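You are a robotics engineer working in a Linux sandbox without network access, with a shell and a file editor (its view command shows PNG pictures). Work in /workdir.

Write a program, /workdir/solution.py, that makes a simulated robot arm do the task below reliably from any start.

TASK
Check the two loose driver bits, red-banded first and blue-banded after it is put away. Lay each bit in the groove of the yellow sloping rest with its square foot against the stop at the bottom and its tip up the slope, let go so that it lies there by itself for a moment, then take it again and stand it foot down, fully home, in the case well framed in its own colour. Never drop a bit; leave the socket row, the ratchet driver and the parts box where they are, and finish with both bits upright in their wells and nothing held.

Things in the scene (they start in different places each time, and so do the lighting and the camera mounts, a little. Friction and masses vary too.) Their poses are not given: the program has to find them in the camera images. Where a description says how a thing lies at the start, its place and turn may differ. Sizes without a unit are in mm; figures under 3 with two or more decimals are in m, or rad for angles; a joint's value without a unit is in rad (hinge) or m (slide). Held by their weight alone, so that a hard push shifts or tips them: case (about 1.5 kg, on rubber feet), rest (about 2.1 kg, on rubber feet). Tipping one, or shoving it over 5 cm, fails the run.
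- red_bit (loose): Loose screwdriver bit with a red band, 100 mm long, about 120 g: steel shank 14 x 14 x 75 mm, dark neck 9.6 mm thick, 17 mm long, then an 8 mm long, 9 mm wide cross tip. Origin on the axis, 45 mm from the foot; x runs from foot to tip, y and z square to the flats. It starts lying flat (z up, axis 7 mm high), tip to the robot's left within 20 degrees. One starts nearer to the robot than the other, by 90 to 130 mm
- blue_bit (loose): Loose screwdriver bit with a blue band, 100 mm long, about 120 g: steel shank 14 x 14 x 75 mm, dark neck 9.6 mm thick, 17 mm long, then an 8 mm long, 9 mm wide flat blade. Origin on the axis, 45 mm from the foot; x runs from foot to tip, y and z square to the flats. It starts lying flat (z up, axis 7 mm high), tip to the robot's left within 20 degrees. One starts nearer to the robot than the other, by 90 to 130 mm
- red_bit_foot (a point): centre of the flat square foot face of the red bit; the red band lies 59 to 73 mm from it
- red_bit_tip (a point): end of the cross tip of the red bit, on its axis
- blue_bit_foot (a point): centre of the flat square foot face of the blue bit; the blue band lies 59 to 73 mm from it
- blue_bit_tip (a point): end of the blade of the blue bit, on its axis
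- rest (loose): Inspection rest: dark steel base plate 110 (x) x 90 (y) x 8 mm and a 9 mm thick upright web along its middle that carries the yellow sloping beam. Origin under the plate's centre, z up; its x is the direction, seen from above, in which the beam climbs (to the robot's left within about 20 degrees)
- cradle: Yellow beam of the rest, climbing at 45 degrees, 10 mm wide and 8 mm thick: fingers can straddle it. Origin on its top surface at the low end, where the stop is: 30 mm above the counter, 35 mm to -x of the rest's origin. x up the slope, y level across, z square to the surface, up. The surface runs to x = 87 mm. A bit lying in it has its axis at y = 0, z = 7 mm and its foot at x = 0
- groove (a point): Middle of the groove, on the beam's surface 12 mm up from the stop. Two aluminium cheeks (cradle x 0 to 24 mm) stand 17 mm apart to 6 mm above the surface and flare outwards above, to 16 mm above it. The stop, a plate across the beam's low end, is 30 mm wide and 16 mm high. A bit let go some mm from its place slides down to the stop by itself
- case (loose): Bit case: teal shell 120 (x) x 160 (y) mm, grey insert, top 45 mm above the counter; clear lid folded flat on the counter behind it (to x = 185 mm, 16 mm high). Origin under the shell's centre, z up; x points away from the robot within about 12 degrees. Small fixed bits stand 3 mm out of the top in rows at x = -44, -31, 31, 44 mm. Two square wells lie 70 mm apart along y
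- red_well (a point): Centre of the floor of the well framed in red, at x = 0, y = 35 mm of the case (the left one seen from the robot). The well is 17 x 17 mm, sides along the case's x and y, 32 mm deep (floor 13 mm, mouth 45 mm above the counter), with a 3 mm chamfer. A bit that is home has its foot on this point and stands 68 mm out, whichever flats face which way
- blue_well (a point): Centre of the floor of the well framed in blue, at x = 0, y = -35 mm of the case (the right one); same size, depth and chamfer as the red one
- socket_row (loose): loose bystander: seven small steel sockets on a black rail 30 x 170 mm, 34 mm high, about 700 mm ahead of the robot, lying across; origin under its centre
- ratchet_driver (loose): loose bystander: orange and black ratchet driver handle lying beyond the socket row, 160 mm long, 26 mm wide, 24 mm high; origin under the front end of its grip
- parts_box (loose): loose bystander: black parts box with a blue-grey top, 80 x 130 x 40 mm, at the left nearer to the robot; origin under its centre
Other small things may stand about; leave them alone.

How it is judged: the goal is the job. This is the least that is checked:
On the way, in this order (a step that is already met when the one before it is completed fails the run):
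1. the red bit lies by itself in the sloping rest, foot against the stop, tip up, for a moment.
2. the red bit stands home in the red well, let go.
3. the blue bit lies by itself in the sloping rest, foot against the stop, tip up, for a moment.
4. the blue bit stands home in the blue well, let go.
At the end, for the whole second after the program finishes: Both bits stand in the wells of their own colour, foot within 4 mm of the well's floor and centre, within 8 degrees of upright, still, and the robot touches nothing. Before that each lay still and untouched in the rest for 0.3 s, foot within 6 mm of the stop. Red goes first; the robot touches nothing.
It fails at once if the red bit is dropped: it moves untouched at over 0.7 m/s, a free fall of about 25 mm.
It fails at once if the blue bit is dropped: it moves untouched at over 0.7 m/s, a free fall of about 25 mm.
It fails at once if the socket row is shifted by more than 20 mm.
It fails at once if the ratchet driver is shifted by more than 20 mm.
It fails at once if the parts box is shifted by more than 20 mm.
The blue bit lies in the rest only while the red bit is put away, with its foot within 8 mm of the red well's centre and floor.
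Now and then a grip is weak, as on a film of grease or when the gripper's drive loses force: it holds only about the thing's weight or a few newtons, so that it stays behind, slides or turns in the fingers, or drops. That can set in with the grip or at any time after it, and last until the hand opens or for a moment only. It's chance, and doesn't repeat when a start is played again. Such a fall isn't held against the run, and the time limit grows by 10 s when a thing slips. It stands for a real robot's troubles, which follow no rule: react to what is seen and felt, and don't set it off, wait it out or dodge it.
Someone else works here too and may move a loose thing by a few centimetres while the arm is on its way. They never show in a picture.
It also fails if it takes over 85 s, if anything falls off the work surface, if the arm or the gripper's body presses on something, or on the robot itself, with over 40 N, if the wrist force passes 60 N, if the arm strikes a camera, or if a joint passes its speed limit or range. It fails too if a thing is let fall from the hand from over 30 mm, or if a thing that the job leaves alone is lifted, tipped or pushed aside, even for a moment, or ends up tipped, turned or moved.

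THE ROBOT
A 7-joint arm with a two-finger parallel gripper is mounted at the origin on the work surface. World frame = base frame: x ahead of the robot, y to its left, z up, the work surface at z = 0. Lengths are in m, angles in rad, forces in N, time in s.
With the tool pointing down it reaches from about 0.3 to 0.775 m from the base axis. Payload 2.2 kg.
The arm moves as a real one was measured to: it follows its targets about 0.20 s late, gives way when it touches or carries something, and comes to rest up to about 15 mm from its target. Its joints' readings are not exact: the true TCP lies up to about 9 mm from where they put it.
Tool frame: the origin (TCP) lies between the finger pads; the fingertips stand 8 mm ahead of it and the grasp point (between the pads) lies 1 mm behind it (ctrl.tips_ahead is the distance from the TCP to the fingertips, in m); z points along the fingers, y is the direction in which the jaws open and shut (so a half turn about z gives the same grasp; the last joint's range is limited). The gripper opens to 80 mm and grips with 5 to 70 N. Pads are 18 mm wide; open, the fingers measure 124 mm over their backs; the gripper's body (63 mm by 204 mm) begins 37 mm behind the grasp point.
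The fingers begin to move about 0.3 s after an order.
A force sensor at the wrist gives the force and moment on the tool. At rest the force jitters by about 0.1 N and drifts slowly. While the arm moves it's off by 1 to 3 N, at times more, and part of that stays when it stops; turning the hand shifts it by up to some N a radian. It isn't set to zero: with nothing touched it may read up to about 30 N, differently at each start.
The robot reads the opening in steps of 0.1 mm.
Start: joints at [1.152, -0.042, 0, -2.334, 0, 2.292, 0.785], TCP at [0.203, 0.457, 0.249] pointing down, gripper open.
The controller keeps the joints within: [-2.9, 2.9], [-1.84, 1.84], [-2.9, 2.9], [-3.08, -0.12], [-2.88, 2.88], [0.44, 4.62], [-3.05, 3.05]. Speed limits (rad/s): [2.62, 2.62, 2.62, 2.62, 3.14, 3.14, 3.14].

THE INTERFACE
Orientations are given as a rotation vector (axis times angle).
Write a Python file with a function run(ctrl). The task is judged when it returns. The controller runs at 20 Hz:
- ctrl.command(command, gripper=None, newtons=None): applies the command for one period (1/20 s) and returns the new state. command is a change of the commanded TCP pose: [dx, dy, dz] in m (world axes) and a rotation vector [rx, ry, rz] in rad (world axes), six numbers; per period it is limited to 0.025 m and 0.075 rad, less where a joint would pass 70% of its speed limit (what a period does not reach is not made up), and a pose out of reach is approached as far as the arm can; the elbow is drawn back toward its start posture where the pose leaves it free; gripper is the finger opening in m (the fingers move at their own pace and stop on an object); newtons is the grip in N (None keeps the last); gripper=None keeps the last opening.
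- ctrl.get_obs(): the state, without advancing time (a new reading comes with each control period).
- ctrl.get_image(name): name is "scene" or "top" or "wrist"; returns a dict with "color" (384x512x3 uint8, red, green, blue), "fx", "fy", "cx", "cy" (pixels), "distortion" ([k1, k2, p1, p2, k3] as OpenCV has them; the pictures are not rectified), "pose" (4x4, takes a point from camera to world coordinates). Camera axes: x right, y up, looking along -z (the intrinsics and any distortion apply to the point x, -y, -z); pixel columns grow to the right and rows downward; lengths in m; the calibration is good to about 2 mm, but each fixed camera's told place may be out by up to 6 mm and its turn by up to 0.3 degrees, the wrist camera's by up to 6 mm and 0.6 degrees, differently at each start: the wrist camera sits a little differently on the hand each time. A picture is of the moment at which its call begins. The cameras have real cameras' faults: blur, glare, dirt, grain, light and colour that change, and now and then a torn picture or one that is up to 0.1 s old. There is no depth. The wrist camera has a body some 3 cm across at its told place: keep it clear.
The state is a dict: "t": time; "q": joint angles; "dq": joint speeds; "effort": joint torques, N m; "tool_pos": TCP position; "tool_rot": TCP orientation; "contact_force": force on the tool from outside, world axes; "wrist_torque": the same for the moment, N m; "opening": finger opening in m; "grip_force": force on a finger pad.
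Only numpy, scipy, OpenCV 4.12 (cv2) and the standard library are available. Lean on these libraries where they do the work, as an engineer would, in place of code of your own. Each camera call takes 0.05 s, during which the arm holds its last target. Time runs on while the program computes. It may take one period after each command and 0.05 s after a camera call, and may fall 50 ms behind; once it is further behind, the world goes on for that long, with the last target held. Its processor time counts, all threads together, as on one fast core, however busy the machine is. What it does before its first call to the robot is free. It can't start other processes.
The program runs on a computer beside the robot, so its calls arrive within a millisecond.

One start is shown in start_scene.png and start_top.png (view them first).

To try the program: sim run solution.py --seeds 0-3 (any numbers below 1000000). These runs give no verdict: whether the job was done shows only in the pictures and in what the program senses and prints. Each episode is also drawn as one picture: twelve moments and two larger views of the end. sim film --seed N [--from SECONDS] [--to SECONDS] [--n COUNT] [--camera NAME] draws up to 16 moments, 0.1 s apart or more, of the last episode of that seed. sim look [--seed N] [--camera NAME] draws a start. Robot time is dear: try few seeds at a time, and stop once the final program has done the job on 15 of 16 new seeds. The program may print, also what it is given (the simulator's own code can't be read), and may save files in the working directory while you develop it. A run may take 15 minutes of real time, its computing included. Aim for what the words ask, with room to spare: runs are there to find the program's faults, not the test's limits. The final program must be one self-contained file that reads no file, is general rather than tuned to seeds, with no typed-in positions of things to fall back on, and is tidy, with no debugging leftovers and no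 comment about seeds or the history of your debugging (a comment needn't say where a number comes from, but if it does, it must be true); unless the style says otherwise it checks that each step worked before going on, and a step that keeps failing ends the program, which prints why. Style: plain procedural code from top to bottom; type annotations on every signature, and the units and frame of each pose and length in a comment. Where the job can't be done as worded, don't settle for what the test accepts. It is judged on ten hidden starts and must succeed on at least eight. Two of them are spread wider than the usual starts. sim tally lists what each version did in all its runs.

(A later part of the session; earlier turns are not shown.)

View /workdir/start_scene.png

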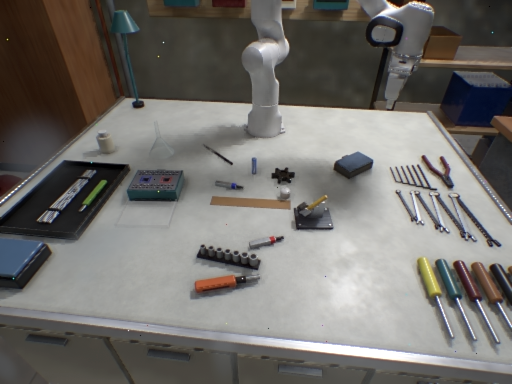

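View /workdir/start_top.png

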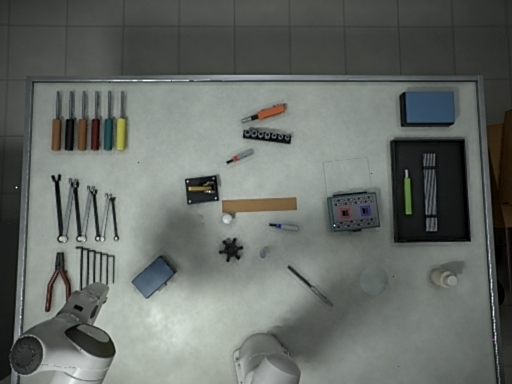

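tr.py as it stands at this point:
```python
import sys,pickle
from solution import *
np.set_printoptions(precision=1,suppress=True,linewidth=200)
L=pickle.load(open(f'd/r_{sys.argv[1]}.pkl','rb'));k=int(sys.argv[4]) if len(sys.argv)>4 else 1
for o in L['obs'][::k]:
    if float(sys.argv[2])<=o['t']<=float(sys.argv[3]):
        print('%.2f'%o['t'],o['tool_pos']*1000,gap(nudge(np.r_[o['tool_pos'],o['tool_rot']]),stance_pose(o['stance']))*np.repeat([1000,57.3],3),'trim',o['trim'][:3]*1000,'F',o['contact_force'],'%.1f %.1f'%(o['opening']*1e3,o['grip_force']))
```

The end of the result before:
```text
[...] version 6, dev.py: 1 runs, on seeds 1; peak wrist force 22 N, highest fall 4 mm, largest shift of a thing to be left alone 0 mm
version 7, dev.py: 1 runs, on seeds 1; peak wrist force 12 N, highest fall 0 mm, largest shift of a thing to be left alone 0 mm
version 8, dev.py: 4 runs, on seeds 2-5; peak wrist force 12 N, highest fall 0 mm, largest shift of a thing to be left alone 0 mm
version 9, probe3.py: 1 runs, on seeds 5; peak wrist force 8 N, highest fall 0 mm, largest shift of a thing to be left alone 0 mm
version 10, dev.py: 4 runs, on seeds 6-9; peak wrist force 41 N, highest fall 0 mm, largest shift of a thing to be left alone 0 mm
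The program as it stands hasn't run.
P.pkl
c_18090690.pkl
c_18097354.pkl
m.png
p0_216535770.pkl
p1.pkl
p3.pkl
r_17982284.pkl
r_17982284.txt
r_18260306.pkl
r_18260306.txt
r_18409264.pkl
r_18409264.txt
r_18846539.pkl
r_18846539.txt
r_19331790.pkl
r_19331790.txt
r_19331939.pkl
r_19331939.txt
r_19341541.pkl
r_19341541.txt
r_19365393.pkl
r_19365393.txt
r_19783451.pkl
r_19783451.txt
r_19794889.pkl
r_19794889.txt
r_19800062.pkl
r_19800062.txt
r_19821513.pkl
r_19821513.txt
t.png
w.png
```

```bash
cd /workdir && sed -n 300,365p part2.py; cat d/r_19821513.txt
```

```bash
cd /workdir && cat d/r_19800062.txt; python3 tr.py 19821513 4.5 7.5
```

```text
                and np.linalg.norm(apply(pose, band) - apply(place, band)) < within):
            return True
    return False


# ---------------------------------------------------------------- the steps

# Grasps as (m from the foot, m from the TCP ahead to the axis, rad from tool x toward the wrist).
FLAT_GRASP = (45 * MM, 3.5 * MM, 0.0)
STEEP_GRASP = (66 * MM, 2 * MM, 60 * DEG)
CROSSING = 0.15  # m, world: the TCP's height between places
FAR_OFF = 28 * MM  # a thing found this far from where it was expected is looked at again
REACH_CENTRE, REACH_SPAN = np.array([0.53, 0.0, 0.0]), (0.22, 0.48)  # m, world: where things are sought


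@dataclass
class Scene:
    rest: Array  # pose, world
    case: Array  # pose, world
    bits: dict[int, Array]  # poses (world) of the bits as they last lay flat
    fallen: bool = False  # whether the present bit may be leaning on something


def grip_of(along: float, ahead: float, angle: float) -> Array:
    """Pose (tool frame) of a bit whose axis, `along` (m) from the foot, lies `ahead` (m) of the
    TCP, and whose tip is turned by `angle` (rad) from tool x toward the wrist."""
    return (make_pose((0, 0, ahead)) @ np.diag([1.0, -1.0, -1.0, 1.0])
            @ make_pose((0, 0, 0), 0, angle) @ make_pose((-along, 0, 0)))


def grip_angle(grip: Array) -> float:
    """Angle (rad) from tool x toward the wrist of a bit whose pose in the tool frame is `grip`."""
    return float(np.arctan2(-grip[2, 0], grip[0, 0]))


def stance_for(bit: Array, climb: float, grip: Array, along: float = 0.0) -> Array:
    """Stance that puts a bit held at `grip` (tool frame) at the pose `bit` (world), climbing at
    `climb` (rad); the two agree exactly on the axis, `along` (m) from the foot."""
    # The last joint's range is centred on a heading 45 degrees left of the bearing from the base.
    middle = np.arctan2(bit[1, 3], bit[0, 3]) + 45 * DEG
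    turn = np.clip((heading_of(bit) - middle + np.pi) % (2 * np.pi) - np.pi, -165 * DEG, 165 * DEG)
    stance = np.array([0, 0, 0, middle + turn, climb - grip_angle(grip)])
    return raised(stance, apply(bit, (along, 0, 0)) - apply(stance_pose(stance) @ grip, (along, 0, 0)))


def close_on(robot: Robot, bit: Array, along: float) -> bool:
    """Close the jaws on a bit that lies at `bit` (world), about `along` (m) from its foot."""
    set_jaws(robot, 0.0)
    seen = np.linalg.inv(tool_pose(robot)) @ bit
    x, _, z = apply(seen, (along, 0, 0))
    robot.grip = make_pose((x, 0, 0)) @ grip_of(along, z, grip_angle(seen))
    return holds_bit(robot)


def held_bit(robot: Robot, paint: int) -> list[Box]:
    """The room (world) that the held bit takes."""
    return placed(hidden(BIT[paint], 1.5 * MM), tool_pose(robot) @ robot.grip)


def foot_offset(robot: Robot, place: Array) -> Array:
    """Where the held bit's foot is (m) in the frame of a bit at `place` (world)."""
    return (np.linalg.inv(place) @ tool_pose(robot) @ robot.grip)[:3, 3]


def survey(robot: Robot) -> Scene:
    """Find the rest, the case and the bits, roughly, with the top camera."""
  0.0   calib True [ 82.  -13.8 -83.6]
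  0.0    search [ 518. -186.    0.] 100 0.71
  0.0    search [444.8 368.6   0. ] -2 0.55
  0.0    search [440.3 -28.6   7. ] 94 0.76
  0.0    search [ 645.5 -100.4    7. ] 63 0.76
  0.0 >> pick_up 0
  2.9   move True err [-0.1  0.7  1.1 -0.   0.   0.1] dF [ 0.3 -0.3 -0.3] max 3.8 open 34.0 grip 0
  2.9    search [471.6 -12.1   7. ] 103 0.75
  2.9    fit#0 10 q=0.95 [458.2  33.1  10.1] d [-0.3  0.1  1.2 -0.5 -0.9  0. ]
  4.2   move True err [-0.3 -0.5 -2.7 -0.   0.2 -0.2] dF [0.7 0.4 0. ] max 2.9 open 34.0 grip 0
  4.8   feel True went 2.0 of 10.0 aside [0.3 1.6 0. ] dF [-3.3  0.4  5.4] max 6.4 z 11.8
  5.4   jaws 13.6 grip 40
  5.4 << pick_up True
  5.4 >> lay_in_rest 0
  6.3   move False err [-40.9 262.2 -75.  -44.7  -8.3   0.4] dF [-0.5  0.9 -0.7] max 4.1 open 0.4 grip 0
  6.3 << lay_in_rest the way to the rest was cut short
  6.3 >> recover 0 1
  7.1   jaws 33.9 grip 0
  8.3   move True err [-1.1  1.1 -0.2  0.1 -0.2  0.1] dF [-0.1 -0.3 -0.4] max 2.1 open 34.0 grip 0
  8.3 >> find_bit 0
  9.8   move True err [-1.9 -0.4 -6.8 -0.4  0.8  0.1] dF [0.3 0.1 0.2] max 4.2 open 34.0 grip 0
  9.8    search [468.2 -16.7   7. ] 99 0.82
  9.8    search [410.8 213.2  54. ] 108 0.07
  9.8    fit#1 10 q=0.94 [461.6  26.9  14.2] d [ 1.8 -1.5 -6.7 -1.3 -0.   2.5]
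  9.8 << find_bit True
  9.8 << recover 0
  9.8 >> pick_up 0
 11.5   move True err [-0.1 -0.2  0.5  0.1  0.  -0. ] dF [-0.6  0.   0.1] max 2.8 open 34.0 grip 0
 11.5    search [463.6  -7.7  15.2] 99 0.80
 11.5    fit#2 10 q=0.86 [459.9  34.1  10.3] d [ 0.9  0.2  0.8 -0.6 -0.1  0.5]
 12.7   move True err [ 0.3 -0.2 -2.1 -0.1  0.2 -0.1] dF [ 0.2 -0.1 -0.2] max 2.2 open 34.0 grip 0
 13.2   feel True went 2.9 of 10.0 aside [-0.5  0.7  0. ] dF [-5.9 -0.4  8.8] max 10.6 z 11.8
 13.9   jaws 13.6 grip 40
 13.9 << pick_up True
 13.9 >> lay_in_rest 0
 16.7   move True err [ 2.2  3.9  1.6  0.2 -0.3  0.4] dF [ 0.1  0.2 -2.1] max 4.4 open 13.6 grip 40
 16.7    fit#3 10 q=0.81 [ 499.  -222.7  113.3] d [-0.2  1.3  0.8 -0.   0.3 -0.3]
 16.7    fit#4 10 q=0.86 [ 499.2 -224.6  112.5] d [-0.2  0.4 -1.   0.9  0.4 -0.3]
 16.7   grip True [-45.4   0.    1.8  -0.6] -> [-43.9  -0.3   2.2  -0.6]
 16.8    search [ 520.5 -190.9    0. ] 102 0.63
 16.8    fit#5 19 q=0.98 [ 520.2 -191.7   39.5] d [-0.4 -0.3  1.3 -0.8  0.4  0.4]
 18.1   move True err [-0.4  1.1 -1.3  0.2  0.1 -0.1] dF [-0.1  0.4 -0.1] max 1.7 open 13.6 grip 40
 19.1   feel True went 13.4 of 24.0 aside [0.5 0.7 0.6] dF [-1.1 -2.6  4.5] max 5.3 z 75.8
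 19.6   move True err [ 0.5 -0.   0.6  0.1 -0.3 -0.1] dF [ 0.8  3.3 -4.7] max 5.8 open 13.6 grip 40
 20.1   feel True went 10.0 of 18.0 aside [-0.8  0.3 -0.4] dF [0.3 2.7 4.4] max 5.1 z 69.1
 20.9   jaws 33.9 grip 0
 20.9 >> bit_is_at 0
 20.9    fit#6 10 q=0.90 [ 518.9 -181.5   83.2] d [0.  1.6 0.3 0.6 0.2 0.8]
 20.9 << bit_is_at True
 20.9 << lay_in_rest True
 20.9 >> take_from_rest 0
 22.9   move True err [-2.2 -2.9  1.1  0.2  0.4 -0.4] dF [-0.  -0.2  1.1] max 3.2 open 34.0 grip 0
 22.9    search [ 528.2 -178.6   -0.5] 101 0.61
 22.9    fit#7 29 q=0.22 [ 530.6 -185.7   50.5] d [-0.9  0.3  1.6  0.6 -0.1 -1.1]
 22.9    fit#8 29 q=0.85 [ 526.4 -183.2   65.4] d [-1.8 -4.6  5.9 -0.7 -1.3 -1.6]
 24.4   move True err [-0.   0.6 -1.2  0.   0.3  0.1] dF [-0.   0.7 -0. ] max 2.0 open 34.0 grip 0
 25.1   jaws 13.6 grip 40
 25.1 << take_from_rest True
 25.1 >> stand_in_well 0
 28.8   move True err [ 4.6 -8.2 -0.9 -0.7  0.3  0.4] dF [-1.8  0.8 -1. ] max 5.0 open 13.6 grip 40
 28.8    fit#9 10 q=1.00 [366.2 398.5 145.8] d [ 0.5  0.1 -0.2  0.  -0.1 -0. ]
 28.8    fit#10 10 q=1.00 [365.8 398.4 146.4] d [ 0.1 -0.   0.3 -0.  -0.2 -0. ]
 28.8   grip True [-33.4   0.   58.1  59.2] -> [-33.   -0.1  58.6  59.2]
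 28.9    search [446.6 378.1   0. ] -3 0.78
 28.9    fit#11 7 q=0.96 [447.2 413.8  51.1] d [ 0.4 -0.3  0.3  1.2 -0.2 -0. ]
 30.6   move True err [-0.7 -0.6 -1.1 -0.3 -0.   0.4] dF [-0.7  0.1 -0.1] max 1.9 open 13.6 grip 40
 30.6    fit#12 10 q=0.93 [446.4 412.9 129.2] d [ 0.   0.   0.  -0.  -0.1 -0. ]
 30.6    fit#13 10 q=0.93 [446.6 412.9 129. ] d [ 0.2  0.1 -0.2  0.  -0.1 -0. ]
 30.6   grip True [-33.   -0.1  58.6  59.2] -> [-32.8  -0.2  58.7  59.4]
 30.7    search [446.1 378.8   5.4] -3 0.67
 30.7    fit#14 7 q=0.95 [447.9 413.1  50.5] d [-1.   0.5  2.1  0.7 -0.2  0.6]
 32.0   move True err [-1.2 -0.3  0.1 -0.1  0.  -0.1] dF [-0.1  0.5 -0.1] max 1.2 open 13.6 grip 40
 33.4   feel True went 38.9 of 46.0 aside [1.  0.1 0. ] dF [-3.1 -2.  13.5] max 14.0 z 83.9
 34.1   jaws 33.9 grip 0
 34.1 >> is_home 0
 35.5   move True err [-0.2 -0.1 -0.1  0.  -0.1  0.1] dF [0.3 0.7 0. ] max 2.3 open 34.0 grip 0
 35.5 >> bit_is_at 0
 35.5    fit#15 10 q=0.94 [448.8 414.   85.2] d [ 1.   1.4  0.7  0.5  0.2 -0. ]
 35.5 << bit_is_at True
 35.5 << is_home True
 35.5 << stand_in_well True
 35.5 >> pick_up 1
 38.9   move True err [-0.1  4.3  0.4  0.2 -0.7 -0.3] dF [ 0.3 -1.7  0.9] max 5.1 open 34.0 grip 0
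 38.9    search [654.1 -99.8   7. ] 63 0.82
 38.9    fit#16 9 q=0.79 [676.9 -58.9  10.9] d [ 0.1  1.5  2.1 -0.3 -0.5 -0.1]
 38.9    fit#17 9 q=0.80 [676.8 -59.1  10.5] d [ 2.2  0.7  3.5 -0.3 -0.5  2.9]
 38.9    fit#18 9 q=0.28 [667.6 -55.9   6.8] d [ 1.7  4.4 -0.2 -0.  -0.  -3.5]
 40.4   move True err [ 0.6  2.   1.6 -0.  -0.3 -0.1] dF [ 0.1  0.1 -0.6] max 2.7 open 34.0 grip 0
 40.9   feel True went 5.1 of 10.0 aside [-2.1 -0.1  0. ] dF [-5.4  0.8  8.8] max 10.4 z 13.5
 41.5   jaws 13.8 grip 40
 41.5 << pick_up True
 41.5 >> lay_in_rest 1
 44.1   move True err [ 2.1  1.2  1.7 -0.  -0.3 -0.2] dF [ 1.1 -0.7 -1.8] max 5.6 open 13.8 grip 40
 44.1    fit#19 9 q=0.88 [ 506.3 -221.7  119.2] d [-0.1  1.2  0.7  0.2  0.2 -0.2]
 44.1    fit#20 9 q=0.81 [ 506.3 -222.7  118.1] d [-0.   0.1 -0.5 -0.8 -0.1 -0. ]
 44.1   grip True [-46.    0.    1.7  -0.2] -> [-44.6  -0.1   2.3   0.1]
 44.2    search [ 524.  -178.2    5.4] 127 0.57
 44.2    fit#21 19 q=0.37 [ 527.1 -179.8   31.6] d [ 0.9 -4.4 -0.8  0.2 -0.5 -4.6]
 44.2    fit#22 19 q=0.17 [ 522.  -179.    44.1] d [-2.  -0.8 -1.2 -0.1  0.1 -0.7]
 44.2    fit#23 19 q=0.21 [ 520.  -183.4   47.3] d [-7.7  0.5  1.9  0.  -0.6 -1.5]
 44.4    search [ 524.  -178.5    5.4] 127 0.57
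 44.4    fit#24 19 q=0.16 [ 522.7 -178.7   47.8] d [-0.3  0.3  0.6  0.  -0.  -2.2]
 44.4    fit#25 19 q=0.17 [ 521.9 -178.9   44.6] d [-2.1 -0.4 -0.8 -0.   0.1 -1.2]
 44.4    fit#26 19 q=0.21 [ 520.6 -182.2   44.2] d [-7.1  1.8 -1.2 -0.  -0.6 -1.3]
 44.7    search [ 524.  -178.5    5.4] 127 0.57
 44.7    fit#27 19 q=0.16 [ 522.7 -178.3   47.7] d [-0.3  0.6  0.5  0.  -0.  -2.1]
 44.7    fit#28 19 q=0.16 [ 521.4 -178.1   42.9] d [-2.6  0.4 -2.5  0.  -0.1 -1.9]
 44.7    fit#29 19 q=0.21 [ 520.7 -181.8   43.5] d [-7.   2.2 -1.9 -0.  -0.4 -1.1]
 44.7 << lay_in_rest the rest is not where it was expected
 44.7 >> recover 1 1
 44.7 << recover 1
 44.7 >> lay_in_rest 1
 46.0   move True err [-0.6  2.7 -2.2  0.4  0.3 -0. ] dF [-0.  -0.   0.1] max 1.4 open 13.8 grip 40
 46.0    fit#30 9 q=0.95 [ 503.8 -222.3  113.5] d [-0.2  0.1 -0.2  0.2  0.1 -0.1]
 46.0    fit#31 9 q=0.88 [ 503.8 -221.8  112.8] d [-0.1  0.6 -1.   1.2  0.2 -0.1]
 46.0   grip True [-44.6  -0.1   2.3   0.1] -> [-44.7  -0.4   2.7   0.3]
 46.2    search [ 521.  -193.5    5.4] 100 0.64
 46.2    fit#32 19 q=1.00 [ 520.8 -191.5   39.1] d [-0.2  0.5 -0.6 -0.9  0.4 -0.3]
 47.5   move True err [-1.6 -0.8 -0.7 -0.1  0.3  0.1] dF [-0.6  0.3  0. ] max 1.8 open 13.8 grip 40
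 48.4   feel True went 15.4 of 24.0 aside [0.7 1.1 0.9] dF [-1.  -2.3  4.9] max 5.5 z 75.3
 48.8   move True err [ 0.2 -0.1  0.4 -0.3 -0.1 -0.1] dF [ 1.2  1.9 -4.5] max 5.4 open 13.8 grip 40
 49.5   feel True went 9.3 of 18.0 aside [ 0.2  0.1 -0.1] dF [-0.9  2.1  2.2] max 3.2 z 69.5
 50.2   jaws 33.9 grip 0
 50.2 >> bit_is_at 1
 50.2    fit#33 9 q=0.89 [ 519.9 -181.1   82.7] d [-0.2  1.3 -0.2  0.8  0.1  0.7]
 50.2 << bit_is_at True
 50.2 << lay_in_rest True
 50.2 >> take_from_rest 1
 52.1   move True err [-1.6 -2.2  1.2  0.3  0.1 -0.3] dF [-0.2  0.1  1.5] max 2.9 open 34.0 grip 0
 52.1    search [ 527.5 -179.8   -0.9] 101 0.62
 52.1    fit#34 28 q=0.26 [ 529.6 -184.4   56. ] d [-1.   0.4  4.4 -0.  -0.  -2.4]
 52.1    fit#35 28 q=0.84 [ 526.4 -183.3   65.4] d [-1.1 -3.5  6.3 -0.6 -1.2 -1.3]
 52.1    fit#36 28 q=0.17 [ 521.  -193.2   57.4] d [ 0.5 -1.1 -1.7 -0.5 -0.  -3.4]
 53.6   move True err [ 0.3  0.6 -1.   0.   0.2  0.1] dF [-0.1  0.2 -0.1] max 1.5 open 34.0 grip 0
 54.3   jaws 13.6 grip 40
 54.3 << take_from_rest True
 54.3 >> stand_in_well 1
 58.0   move True err [-0.1 -3.2 -0.  -0.8 -0.3 -0.4] dF [-1.6  1.6 -1.6] max 4.3 open 13.6 grip 40
 58.0    fit#37 9 q=1.00 [359.8 343.6 151.3] d [ 0.4 -0.1 -0.2 -0.  -0.1  0. ]
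 58.0    fit#38 9 q=1.00 [359.6 343.6 152. ] d [ 0.2 -0.1  0.4 -0.1 -0.2  0. ]
 58.0   grip True [-33.3   0.   58.2  59.3] -> [-33.    0.1  58.6  59.3]
 58.1    search [445.4 378.5   5.1] -3 0.76
 58.1    fit#39 17 q=0.99 [444.  343.5  50. ] d [ 0.8 -0.5 -2.   0.7 -0.5  0. ]
 60.2   move True err [ 0.1 -0.9 -0.7 -0.1  0.1 -0.4] dF [ 0.3 -0.   0.1] max 2.5 open 13.6 grip 40
 60.2    fit#40 9 q=0.81 [444.  342.5 128.5] d [-0.   0.  -0.  -0.  -0.2 -0.1]
 60.2    fit#41 9 q=0.84 [443.9 342.5 128.3] d [-0.1  0.  -0.2 -0.  -0.3 -0.1]
 60.2   grip True [-33.    0.1  58.6  59.3] -> [-32.8   0.1  58.8  59.5]
 60.3    search [446.9 377.3   5.4] -2 0.69
 60.3    fit#42 17 q=0.95 [445.  342.6  49.8] d [-0.8 -0.2 -2.5  0.7 -0.3 -0.6]
 61.3   move True err [-0.9 -0.8 -0.8 -0.1  0.  -0.2] dF [ 0.1  0.1 -0.2] max 0.7 open 13.6 grip 40
 62.7   feel True went 37.9 of 46.0 aside [1.4 0.7 0. ] dF [-2.8 -2.3 11.6] max 12.2 z 83.3
 63.4   jaws 33.9 grip 0
 63.4 >> is_home 1
 64.8   move True err [ 1.7 -0.9  0.8  0.3 -0.1 -0.3] dF [0.6 0.7 0. ] max 2.5 open 34.0 grip 0
 64.8 >> bit_is_at 1
 64.8    fit#43 9 q=0.76 [445.7 342.8  84.7] d [0.9 0.6 0.9 0.4 0.2 0.3]
 64.8 << bit_is_at True
 64.8 << is_home True
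 64.8 << stand_in_well True
```

```text
  0.0   calib True [ 80.1 -18.1 -80.4]
  0.0    search [ 485.6 -189.1    0. ] 84 0.64
  0.0    search [594.6 299.1   0. ] -5 0.57
  0.0    search [505.  90.   7.] 76 0.76
  0.0    search [448.  -11.9   7. ] 87 0.73
  0.0 >> pick_up 0
  2.8   move True err [-0.3  1.5  0.7  0.3  0.   0. ] dF [-0.5 -0.3  0.4] max 4.9 open 34.0 grip 0
  2.8    search [507.3  87.8   7. ] 70 0.76
  2.8    fit#0 10 q=0.82 [523.2 131.8   9.4] d [-0.   0.4  0.6 -0.5 -0.2 -0.5]
  2.8    fit#1 10 q=0.82 [523.2 131.7   9.3] d [ 0.4  1.7  2.3 -0.5 -0.2  4. ]
  2.8    fit#2 10 q=0.42 [519.4 133.6  11.1] d [ 3.5 -0.1  4.1 -0.  -0.2  3.5]
  4.1   move True err [-0.1  0.  -2.1 -0.   0.2 -0.1] dF [ 0.2  0.8 -0.4] max 1.9 open 34.0 grip 0
  4.6   feel True went 1.1 of 10.0 aside [0.4 0.9 0. ] dF [-0.5 -0.7  3. ] max 3.1 z 12.6
  5.2   jaws 13.6 grip 40
  5.2 << pick_up True
  5.2 >> lay_in_rest 0
  8.4   move True err [ 2.7  2.9  1.6  0.1 -0.3  0.2] dF [ 0.3  0.2 -0.1] max 4.1 open 13.6 grip 40
  8.4    fit#3 10 q=0.86 [ 456.6 -219.9  112.4] d [ 0.1  1.   0.3  0.2  0.2 -0.2]
  8.4    fit#4 10 q=0.85 [ 456.5 -219.7  111.4] d [-0.1  1.2 -0.8  2.6 -0.1 -0.1]
  8.4   grip True [-44.9   0.    2.1  -0.4] -> [-44.1  -0.3   2.7  -0.2]
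  8.5    search [ 488.  -193.2    0. ] 92 0.60
  8.5    fit#5 19 q=0.81 [ 486.6 -196.1   36.3] d [-4.5 -5.1  5.5 -0.   0.7 -5.3]
  8.5    fit#6 19 q=0.92 [ 485.3 -197.5   38.7] d [-2.7 -4.3 -1.3 -0.4  0.7 -6.5]
 10.2   move True err [ 0.1  0.8 -0.2 -0.1 -0.   0.4] dF [ 0.2 -0.6  0. ] max 2.2 open 13.6 grip 40
 11.1   feel True went 13.7 of 24.0 aside [ 1.4 -0.   0.1] dF [-0.5 -2.1  4.7] max 5.2 z 75.5
 11.8   move True err [-0.5 -1.4  0.4 -0.2 -0.1 -0. ] dF [ 2.5  1.2 -4.7] max 6.2 open 13.6 grip 40
 12.4   feel True went 8.5 of 18.0 aside [ 0.4  0.3 -0.4] dF [-2.3  3.1  4.9] max 6.2 z 70.0
 13.2   jaws 33.9 grip 0
 13.2 >> bit_is_at 0
 13.2    fit#7 10 q=0.68 [ 486.2 -187.4   84.6] d [-0.1  2.2  1.2  1.3  0.5  0.7]
 13.2 << bit_is_at True
 13.2 << lay_in_rest True
 13.2 >> take_from_rest 0
 15.2   move True err [-3.  -2.5  0.5  0.3  0.3 -0.5] dF [-0.1 -0.2 -0.8] max 2.4 open 34.0 grip 0
 15.2    search [ 498.8 -188.6   -1.3] 86 0.57
 15.2    fit#8 29 q=0.55 [ 494.6 -191.5   62.6] d [-5.2  5.3 14.2 -0.5 -0.2  0.6]
 15.2    fit#9 29 q=0.78 [ 493.2 -190.4   64.7] d [-5.6 -1.8  5.9 -0.8 -1.1 -0.6]
 15.2    fit#10 29 q=0.21 [ 482.  -187.9   71.3] d [-2.8  9.8 12.6 -0.3 -0.   0.1]
 16.8   move True err [-0.2  0.7 -1.2  0.   0.3  0.1] dF [ 0.2 -0.3 -0.3] max 1.9 open 34.0 grip 0
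 17.4   jaws 13.6 grip 40
 17.4 << take_from_rest True
 17.4 >> stand_in_well 0
 20.6   move True err [ 1.  -3.3 -1.4 -0.4  0.1 -0. ] dF [ 0.7 -1.2  0.5] max 4.4 open 13.6 grip 40
 20.6    fit#11 10 q=1.00 [514.1 338.1 145.7] d [ 0.2  0.1 -0.2  0.  -0.3 -0. ]
 20.6    fit#12 10 q=1.00 [514.1 338.1 145.5] d [ 0.2  0.  -0.3  0.  -0.3 -0. ]
 20.6   grip True [-33.5   0.   58.3  59.4] -> [-33.2  -0.1  58.6  59.6]
 20.8    search [600.1 305.1   0. ] -4 0.74
 20.8    fit#13 7 q=0.96 [600.8 341.1  51.6] d [-0.1 -0.3  0.8  1.1 -0.7  0.4]
 22.4   move True err [-0.9 -0.9 -2.5 -0.4  0.1  0.3] dF [-0.3  0.  -0.1] max 2.0 open 13.6 grip 40
 22.4    fit#14 10 q=0.93 [599.7 340.  128.4] d [ 0.   0.1 -0.1  0.  -0.1 -0. ]
 22.4    fit#15 10 q=0.91 [599.8 340.1 128.1] d [ 0.1  0.1 -0.3  0.1 -0.1 -0. ]
 22.4   grip True [-33.2  -0.1  58.6  59.6] -> [-33.1  -0.3  58.8  59.7]
 22.5    search [600.1 304.5   5.9] -4 0.71
 22.5    fit#16 7 q=0.96 [602.  339.7  51.3] d [ 0.   0.4  2.4  0.6 -0.4 -0. ]
 23.5   move True err [-1.1 -0.3 -0.9 -0.1  0.1  0. ] dF [-0.2 -0.3  0.3] max 1.0 open 13.6 grip 40
 24.9   feel True went 37.3 of 46.0 aside [1.9 0.2 0. ] dF [-2.6 -2.   6.5] max 7.3 z 85.6
 25.6   jaws 33.9 grip 0
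 25.6 >> is_home 0
 26.9   move True err [-1.1 -0.9  0.5  0.   0.2 -0. ] dF [-0.3  0.   0.2] max 2.2 open 34.0 grip 0
 26.9 >> bit_is_at 0
 26.9    fit#17 10 q=0.72 [602.4 339.6  85.5] d [0.6 0.3 0.1 1.2 0.4 0.2]
 26.9 << bit_is_at True
 26.9 << is_home True
 26.9 << stand_in_well True
 26.9 >> pick_up 1
 30.1   move True err [ 1.1 -0.4  2.   0.1 -0.3 -0.3] dF [-0.8  1.  -0.9] max 3.5 open 34.0 grip 0
 30.1    search [444.7 -12.5   7. ] 77 0.79
 30.1    fit#18 9 q=0.88 [460.8  33.1   9.7] d [ 1.9  0.5  0.9 -0.6 -0.3  2.8]
 31.3   move True err [ 0.5  0.3 -1.4  0.1  0.1 -0.2] dF [-0.6  0.   0.4] max 1.5 open 34.0 grip 0
 31.9   feel True went 3.0 of 10.0 aside [-0.5  0.3  0. ] dF [-6.9 -0.7 12.4] max 14.2 z 11.8
 32.5   jaws 13.6 grip 40
 32.5 << pick_up True
 32.5 >> lay_in_rest 1
 35.4   move True err [ 2.2  4.1  1.6  0.3 -0.2  0.3] dF [ 0.3 -0.4 -1.4] max 5.3 open 13.5 grip 40
 35.4    fit#19 9 q=0.23 [ 464.2 -220.7  117.7] d [ 0.4  0.3  0.3  0.   0.1 -0.1]
 35.4    fit#20 9 q=0.77 [ 463.7 -218.6  113.4] d [-0.1  1.6 -2.7  3.1  0.1 -0.4]
 35.4   grip True [-45.5   0.    2.5  -0.6] -> [-43.7  -0.6   6.   -1.9]
 35.5    search [ 493.9 -183.     4.7] 116 0.49
 35.5    fit#21 19 q=0.38 [ 498.9 -180.8   22.7] d [ 1.3 -0.5 -9.2 -0.1  0.2 -2.3]
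 35.5    fit#22 19 q=0.17 [ 490.  -183.7   43.2] d [-3.9 -0.6 -1.5 -0.   0.  -2.2]
 35.5    fit#23 19 q=0.35 [ 485.6 -190.5   48.8] d [-8.6  0.8  4.1  0.1  0.1 -0.9]
 35.7    search [ 489.1 -194.9    4.7] 96 0.55
 35.7    fit#24 19 q=0.61 [ 490.  -192.9   32.8] d [-0.7 -0.4 -2.6  0.4  0.1 -3. ]
 35.7    fit#25 19 q=0.60 [ 489.5 -193.8   35. ] d [ 0.5  1.1 -9.7  0.6 -0.3 -4.7]
 35.7    fit#26 19 q=0.39 [ 485.5 -190.6   47.8] d [-8.7  0.7  3.2  0.1  0.1 -0.8]
 35.9    search [ 489.1 -194.9    4.7] 96 0.54
 35.9    fit#27 19 q=0.59 [ 492.6 -189.9   28.9] d [ 0.8  1.6 -2.7  0.   0.8 -0.6]
 35.9    fit#28 19 q=0.48 [ 490.1 -193.5   35.8] d [ 1.1  1.5 -8.9 -0.1  0.1 -4.3]
 35.9    fit#29 19 q=0.40 [ 485.5 -190.6   47.6] d [-8.8  0.7  2.9  0.1  0.  -0.9]
 38.5   move False err [-2.9 -2.6  2.4  0.5 -0.1 -0.3] dF [-2.5 -1.4  1.3] max 8.9 open 13.5 grip 40
 38.5 << lay_in_rest the bit did not get down to the groove
 38.5 >> recover 1 1
 38.5 << recover 1
 38.5 >> lay_in_rest 1
 40.0   move True err [ 3.1  0.9  0.5 -0.2 -0.4  0. ] dF [ 2.9  1.1 -1.4] max 6.2 open 13.5 grip 40
 40.0    fit#30 9 q=0.78 [ 466.1 -231.6  102.3] d [ 0.1  0.2 -0.1  0.3  0.   0. ]
 40.0    fit#31 9 q=0.83 [ 466.1 -230.   101.1] d [ 0.1  0.2 -0.8 -0.4 -0.1  0.2]
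 40.0   grip True [-43.7  -0.6   6.   -1.9] -> [-43.6  -0.5   6.4  -1.6]
 40.2    search [ 493.5 -186.2   -7.2] 101 0.55
 40.2    fit#32 19 q=0.49 [ 492.2 -189.    25.8] d [-3.4 -6.7  5.6  0.8 -0.1 -3.8]
 40.2    fit#33 19 q=0.61 [ 491.4 -190.8   27.4] d [-2.1 -4.6 -5.4  0.8  0.7 -9.6]
 40.2    fit#34 19 q=0.82 [ 486.  -197.8   38.2] d [-4.  -5.2  5.4 -0.4  0.5 -5.7]
 41.5   move True err [-1.4  0.4 -1.3 -0.1  0.3  0.3] dF [ 0.3 -0.2 -0.8] max 1.9 open 13.5 grip 40
 42.3   feel True went 12.1 of 24.0 aside [1.7 0.3 0.5] dF [-1.4 -1.8  4.1] max 4.7 z 78.3
 42.7   move True err [ 0.1 -0.9 -0.7 -0.3  0.1 -0.2] dF [ 1.9  1.9 -3.8] max 5.1 open 13.5 grip 40
 43.3   feel True went 7.5 of 18.0 aside [ 1.2 -0.  -0.1] dF [-0.1  1.3  3.5] max 3.7 z 73.3
 44.1   jaws 34.0 grip 0
 44.1 >> bit_is_at 1
 44.1    fit#35 9 q=0.70 [ 487.8 -187.5   82.8] d [-0.5  2.3 -1.1  0.7  0.2  0.8]
 44.1 << bit_is_at True
 44.1 << lay_in_rest True
 44.1 >> take_from_rest 1
 46.0   move True err [-1.9 -2.8  1.2  0.4 -0.  -0.6] dF [-0.3 -0.1 -0.9] max 2.4 open 34.0 grip 0
 46.0    search [ 497.9 -189.    -1.8] 85 0.57
 46.0    fit#36 28 q=0.96 [ 493.2 -190.5   64.7] d [-5.2  6.  14.  -0.6 -0.9 -1.2]
 47.4   move True err [-0.   0.2 -1.1  0.1  0.1 -0. ] dF [ 0.4  0.6 -0.6] max 1.4 open 34.0 grip 0
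 48.0   jaws 13.6 grip 40
 48.0 << take_from_rest True
 48.0 >> stand_in_well 1
 51.7   move True err [ 1.3 -1.3  0.3 -0.1  0.1  0.2] dF [ 1.2 -0.5  0.4] max 4.1 open 13.6 grip 40
 51.7    fit#37 9 q=0.65 [514.6 273.5 152. ] d [ 0.8 -0.  -0.3 -0.  -0.2  0. ]
 51.7    fit#38 9 q=1.00 [513.9 273.7 151.6] d [ 0.1  0.2 -0.8  0.   0.1  0. ]
 51.7   grip True [-33.    0.   58.3  59.5] -> [-33.   -0.2  63.7  61.7]
 51.8    search [597.4 306.    6. ] -3 0.74
 51.8    fit#39 17 q=0.99 [595.1 270.8  50.6] d [ 0.8  0.2 -2.2  1.  -0.4  0.9]
 53.6   move True err [-0.5 -0.3 -1.5  0.   0.2 -0.1] dF [-0.   0.   0.7] max 2.5 open 13.6 grip 40
 53.6    fit#40 9 q=0.90 [594.4 270.2 133. ] d [-0.2 -0.1  0.2  0.  -0.1  0. ]
 53.6    fit#41 9 q=0.90 [594.5 270.2 132.9] d [-0.   0.   0.1  0.  -0.2  0. ]
 53.6   grip True [-33.   -0.2  63.7  61.7] -> [-32.9  -0.2  63.5  61.8]
 53.6    search [599.2 304.8   6.3] -3 0.74
 53.6    fit#42 17 q=0.97 [596.9 269.6  51. ] d [-0.1  0.2 -2.2  1.  -0.6  0.5]
 55.2   move True err [-0.2  0.1  0.8 -0.   0.1  0.1] dF [ 0.2 -0.9 -1.6] max 2.0 open 13.6 grip 40
 56.6   feel True went 38.5 of 46.0 aside [-0.5  0.1  0. ] dF [-2.3 -1.4 10.2] max 10.6 z 89.8
 57.3   jaws 33.9 grip 0
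 57.3 >> is_home 1
 58.6   move True err [-0.  -1.   0.3 -0.1  0.2 -0.1] dF [ 0.6 -0.   0.4] max 2.0 open 34.0 grip 0
 58.6 >> bit_is_at 1
 58.6    fit#43 9 q=0.79 [597.1 270.5  83.9] d [ 0.5  1.5 -1.1  0.3 -0.1  0.3]
 58.6 << bit_is_at True
 58.6 << is_home True
 58.6 << stand_in_well True
4.51 [459.1  33.5  15.5] [ 0.8  0.5  4.4  0.1  0.  -0.1] trim [-0.2  0.1  2. ] F [0.7 0.  8.6] 34.0 0.0
4.56 [459.  34.  15.] [ 0.7  1.   4.8  0.1 -0.  -0.1] trim [-0.3  0.1  1.9] F [0.7 1.  8.6] 34.0 0.0
4.61 [458.8  34.4  14.3] [ 0.6  1.3  4.9  0.2 -0.  -0.1] trim [-0.3  0.1  1.9] F [0.4 0.6 9. ] 34.0 0.0
4.66 [458.5  34.5  13.3] [ 0.3  1.5  4.8  0.3 -0.  -0.1] trim [-0.3 -0.   1.8] F [0.7 0.8 8.5] 34.0 0.0
4.71 [458.2  34.3  12.1] [-0.1  1.2  4.6  0.3 -0.  -0.2] trim [-0.3 -0.1  1.7] F [0.5 0.9 8.3] 34.0 0.0
4.76 [458.2  34.2  11.8] [ 0.   1.1  5.2  0.3 -0.1 -0.1] trim [-0.3 -0.1  1.7] F [-2.6  0.9 13.5] 34.0 2.6
4.81 [458.4  34.2  11.9] [ 0.1  1.1 -2.   0.2 -0.1 -0. ] trim [-0.3 -0.2  1.7] F [-2.1 -0.1 13.5] 34.0 2.6
4.86 [458.4  34.1  11.9] [ 0.2  1.  -2.   0.2 -0.1  0.1] trim [-0.3 -0.3  1.7] F [-2.5  0.8 14.5] 34.0 2.9
4.91 [458.6  33.9  12.1] [ 0.4  0.9 -1.7  0.1 -0.1  0.2] trim [-0.3 -0.3  1.7] F [1.1 0.7 8.6] 34.0 0.0
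4.96 [458.9  33.6  12.5] [ 0.7  0.5 -1.4  0.  -0.2  0.2] trim [-0.4 -0.3  1.8] F [0.2 1.1 8.4] 34.0 0.0
5.01 [459.2  33.2  12.8] [ 0.9  0.2 -1.  -0.  -0.2  0.1] trim [-0.4 -0.4  1.8] F [0.2 0.3 8.2] 34.0 0.0
5.06 [459.4  33.1  13.1] [ 1.2  0.1 -0.7 -0.  -0.2  0. ] trim [-0.4 -0.4  1.9] F [0.5 0.2 8.5] 34.0 0.0
5.11 [459.5  33.2  13.3] [ 1.3  0.1 -0.5 -0.  -0.3 -0. ] trim [-0.5 -0.4  1.9] F [0.4 0.6 8.3] 31.9 0.0
5.16 [459.6  33.2  13.4] [ 1.3  0.1 -0.5 -0.  -0.3 -0. ] trim [-0.6 -0.4  1.9] F [0.8 0.4 8.4] 27.8 0.0
5.21 [459.6  33.2  13.3] [ 1.3  0.1 -0.5 -0.  -0.3 -0. ] trim [-0.6 -0.4  1.9] F [0.6 0.3 8.3] 23.2 0.0
5.26 [459.5  33.2  13.3] [ 1.3  0.1 -0.5 -0.1 -0.3  0. ] trim [-0.7 -0.4  1.9] F [-0.1  0.7  8.1] 18.2 0.1
5.31 [459.3  33.1  13.2] [ 1.   0.  -0.6 -0.1 -0.2  0.1] trim [-0.8 -0.4  1.9] F [-0.1  1.  12.1] 13.8 40.0
5.36 [459.3  33.1  13.2] [ 1.   0.  -0.6 -0.  -0.2  0.2] trim [-0.8 -0.4  2. ] F [ 0.2 -0.   9.1] 13.6 40.0
5.41 [459.3  33.1  13.2] [ 1.   0.  -0.6 -0.  -0.2  0.2] trim [-0.9 -0.4  2. ] F [0.3 0.4 9.1] 13.6 40.0
5.46 [459.3  33.1  13.2] [ 1.  -0.  -1.7  0.  -0.2  0.2] trim [-0.9 -0.4  2. ] F [0.2 0.5 9.1] 13.6 40.0
5.51 [459.3  33.1  13.3] [ 1.1 -0.  -4.   0.  -0.2  0.1] trim [-1.  -0.4  2.1] F [0.8 0.6 7.7] 13.9 16.9
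5.56 [459.2  33.2  13.4] [ 1.   0.1 -7.3 -0.  -0.2 -0. ] trim [-1.  -0.4  2.1] F [ 0.8 -0.1  7.4] 13.9 7.8
5.61 [458.9  33.5  13.7] [  0.7   0.4 -11.6  -0.1  -0.1  -0. ] trim [-1.1 -0.4  2.2] F [ 0.9 -0.2  7.2] 13.9 7.1
5.66 [458.5  33.8  14.5] [  0.2   1.2 -17.5  -0.2  -0.1   0. ] trim [-1.1 -0.4  2.3] F [ 0.3 -0.1  6.7] 13.9 7.0
5.71 [458.3  34.   16.2] [ -0.2   2.8 -25.5  -0.5  -0.    0.1] trim [-1.1 -0.5  2.4] F [0.6 0.3 6.1] 13.9 7.0
5.76 [458.3  34.   19. ] [ -0.5   5.  -35.3  -0.9  -0.    0.2] trim [-1.1 -0.5  2.6] F [0.4 0.3 6.4] 13.9 7.0
5.81 [458.5  33.8  23.4] [ -0.8   7.8 -45.2  -1.4   0.    0.3] trim [-1.1 -0.5  2.7] F [1.1 1.6 6.8] 13.8 7.0
5.86 [459.2  33.2  29.7] [ -0.6  11.2 -54.8  -1.9   0.1   0.3] trim [-1.1 -0.5  2.8] F [0.7 0.7 6.7] 7.2 0.0
5.91 [460.6  31.7  38.6] [ 1.4 -1.5  8.9  0.2  0.6 -0.2] trim [-1.1 -0.5  2.8] F [-0.3  0.8  6.7] 2.6 0.0
5.96 [462.5  29.2  49.9] [ 3.3 -4.  20.1  0.6  0.7 -0.3] trim [-1.2 -0.5  2.4] F [1.1 0.3 7.5] 0.9 0.0
6.01 [465.3  26.5  60.5] [ 6.1 -6.7 30.8  1.   0.3 -0.6] trim [-1.3 -0.3  1.4] F [ 2.6  0.1 11.5] 0.4 0.0
6.06 [466.7  24.8  66. ] [ 7.5 -8.4 36.2  1.1 -0.3 -0.8] trim [-1.6  0.1 -0.1] F [ 1.  -2.  12.4] 0.4 0.0
6.11 [465.9  24.8  64.5] [ 6.7 -8.4 34.8  1.1 -0.7 -0.8] trim [-2.   0.5 -2. ] F [ 1.2 -1.4 12.3] 0.4 0.0
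6.16 [463.3  26.5  57.6] [ 4.1 -6.7 27.9  0.8 -0.8 -0.7] trim [-2.3  0.9 -3.7] F [ 1.6 -0.2 10. ] 0.4 0.0
6.21 [459.8  29.2  47.6] [ 0.6 -4.  17.9  0.4 -0.6 -0.5] trim [-2.6  1.3 -5.1] F [-1.5  1.1  9.7] 0.4 0.0
6.26 [456.4  32.2  37.1] [-2.8 -0.9  7.4  0.1 -0.2 -0.2] trim [-2.6  1.5 -6. ] F [-0.2  1.3  8.4] 0.4 0.0
6.31 [453.8  35.   27.9] [-5.4  1.9 -1.9 -0.2  0.2 -0. ] trim [-2.4  1.5 -6.3] F [0.3 1.9 6.6] 0.4 0.0
6.36 [454.4  36.1  25.6] [-4.9  2.9 -4.1 -0.3  0.   0. ] trim [-2.2  1.4 -6.3] F [1.  1.4 9.6] 0.4 0.0
6.41 [455.9  36.7  26.1] [-3.3  3.6 -3.7 -0.2 -0.1  0. ] trim [-1.9  1.3 -6. ] F [0.9 0.2 8.6] 0.4 0.0
6.46 [457.2  37.2  25.8] [-2.1  4.  -3.9 -0.1 -0.2 -0. ] trim [-1.8  1.1 -5.9] F [1.2 0.9 7.9] 0.4 0.0
6.51 [458.   37.2  25.9] [-1.3  4.  -3.9  0.1 -0.1 -0.1] trim [-1.7  0.9 -5.7] F [1.  0.1 8.2] 0.4 0.0
6.56 [458.5  36.4  26.1] [-0.7  3.2 -3.7  0.2 -0.1 -0.2] trim [-1.6  0.7 -5.5] F [0.9 0.7 7.9] 0.4 0.0
6.61 [458.9  35.   26.2] [-0.4  1.8 -3.6  0.1 -0.1 -0.2] trim [-1.6  0.5 -5.3] F [1.2 0.4 8.6] 2.6 0.0
6.66 [458.9  33.8  26.2] [-0.3  0.6 -3.6  0.  -0.1  0. ] trim [-1.5  0.4 -5.1] F [0.3 0.2 8.1] 6.6 0.0
6.71 [458.9  32.9  26.2] [-0.3 -0.3 -3.6 -0.1 -0.1  0.3] trim [-1.5  0.4 -4.9] F [ 1.1 -0.   8. ] 11.3 0.0
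6.76 [458.9  32.6  26.1] [-0.3 -0.6 -3.6 -0.2 -0.1  0.4] trim [-1.5  0.4 -4.8] F [0.9 0.5 8.3] 16.2 0.0
6.81 [458.9  32.6  26.1] [-0.4 -0.6 -3.6 -0.2 -0.   0.4] trim [-1.5  0.4 -4.6] F [0.5 0.4 8.1] 21.2 0.0
6.86 [458.8  32.7  26.1] [-0.4 -0.5 -3.6 -0.2 -0.   0.3] trim [-1.5  0.5 -4.4] F [ 0.5 -0.   8.2] 26.1 0.0
6.91 [458.8  33.   26.1] [-0.4 -0.2 -3.7 -0.1 -0.   0.2] trim [-1.5  0.5 -4.2] F [0.7 0.3 8.2] 30.8 0.0
6.96 [458.8  33.4  26.1] [-0.5  0.3 -3.7 -0.1 -0.   0.1] trim [-1.4  0.5 -4. ] F [0.7 0.4 8.3] 32.9 0.0
7.01 [458.7  34.   26.1] [-0.5  0.8 -3.7 -0.1 -0.   0.1] trim [-1.4  0.5 -3.8] F [0.9 0.8 8.3] 33.6 0.0
7.06 [458.7  34.4  26. ] [-0.6  1.2 -3.7 -0.1 -0.   0.1] trim [-1.4  0.5 -3.7] F [0.7 0.7 7.7] 33.9 0.0
7.11 [458.6  34.6  26. ] [-0.6  1.5 -3.7 -0.  -0.   0.1] trim [-1.4  0.4 -3.5] F [0.8 0.8 8.2] 33.9 0.0
7.16 [458.6  34.6  26. ] [-0.6  1.4 -4.9 -0.  -0.   0.1] trim [-1.3  0.3 -3.3] F [0.7 0.8 8.1] 34.0 0.0
7.21 [458.6  34.2  26. ] [-0.6  1.  -7.2 -0.  -0.   0. ] trim [-1.3  0.3 -3.1] F [0.3 0.4 8.1] 34.0 0.0
7.26 [458.6  33.9  26.1] [ -0.6   0.7 -10.6  -0.    0.    0.1] trim [-1.3  0.2 -2.9] F [0.6 0.2 7.3] 34.0 0.0
7.31 [458.6  33.7  26.4] [ -0.6   0.5 -14.8  -0.1   0.    0.2] trim [-1.2  0.2 -2.7] F [0.9 0.6 7.5] 34.0 0.0
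7.36 [458.7  33.7  27.3] [ -0.6   0.6 -19.6  -0.1   0.1   0.3] trim [-1.2  0.1 -2.4] F [0.3 0.4 7.3] 34.0 0.0
7.41 [458.8  33.8  29. ] [ -0.4   0.6 -24.8  -0.2   0.2   0.3] trim [-1.2  0.1 -2.2] F [-0.7 -0.1  7.1] 34.0 0.0
7.46 [459.1  33.8  31.8] [ -0.1   0.6 -30.   -0.2   0.2   0.3] trim [-1.2  0.1 -1.9] F [-0.   0.5  8.1] 34.0 0.0
```

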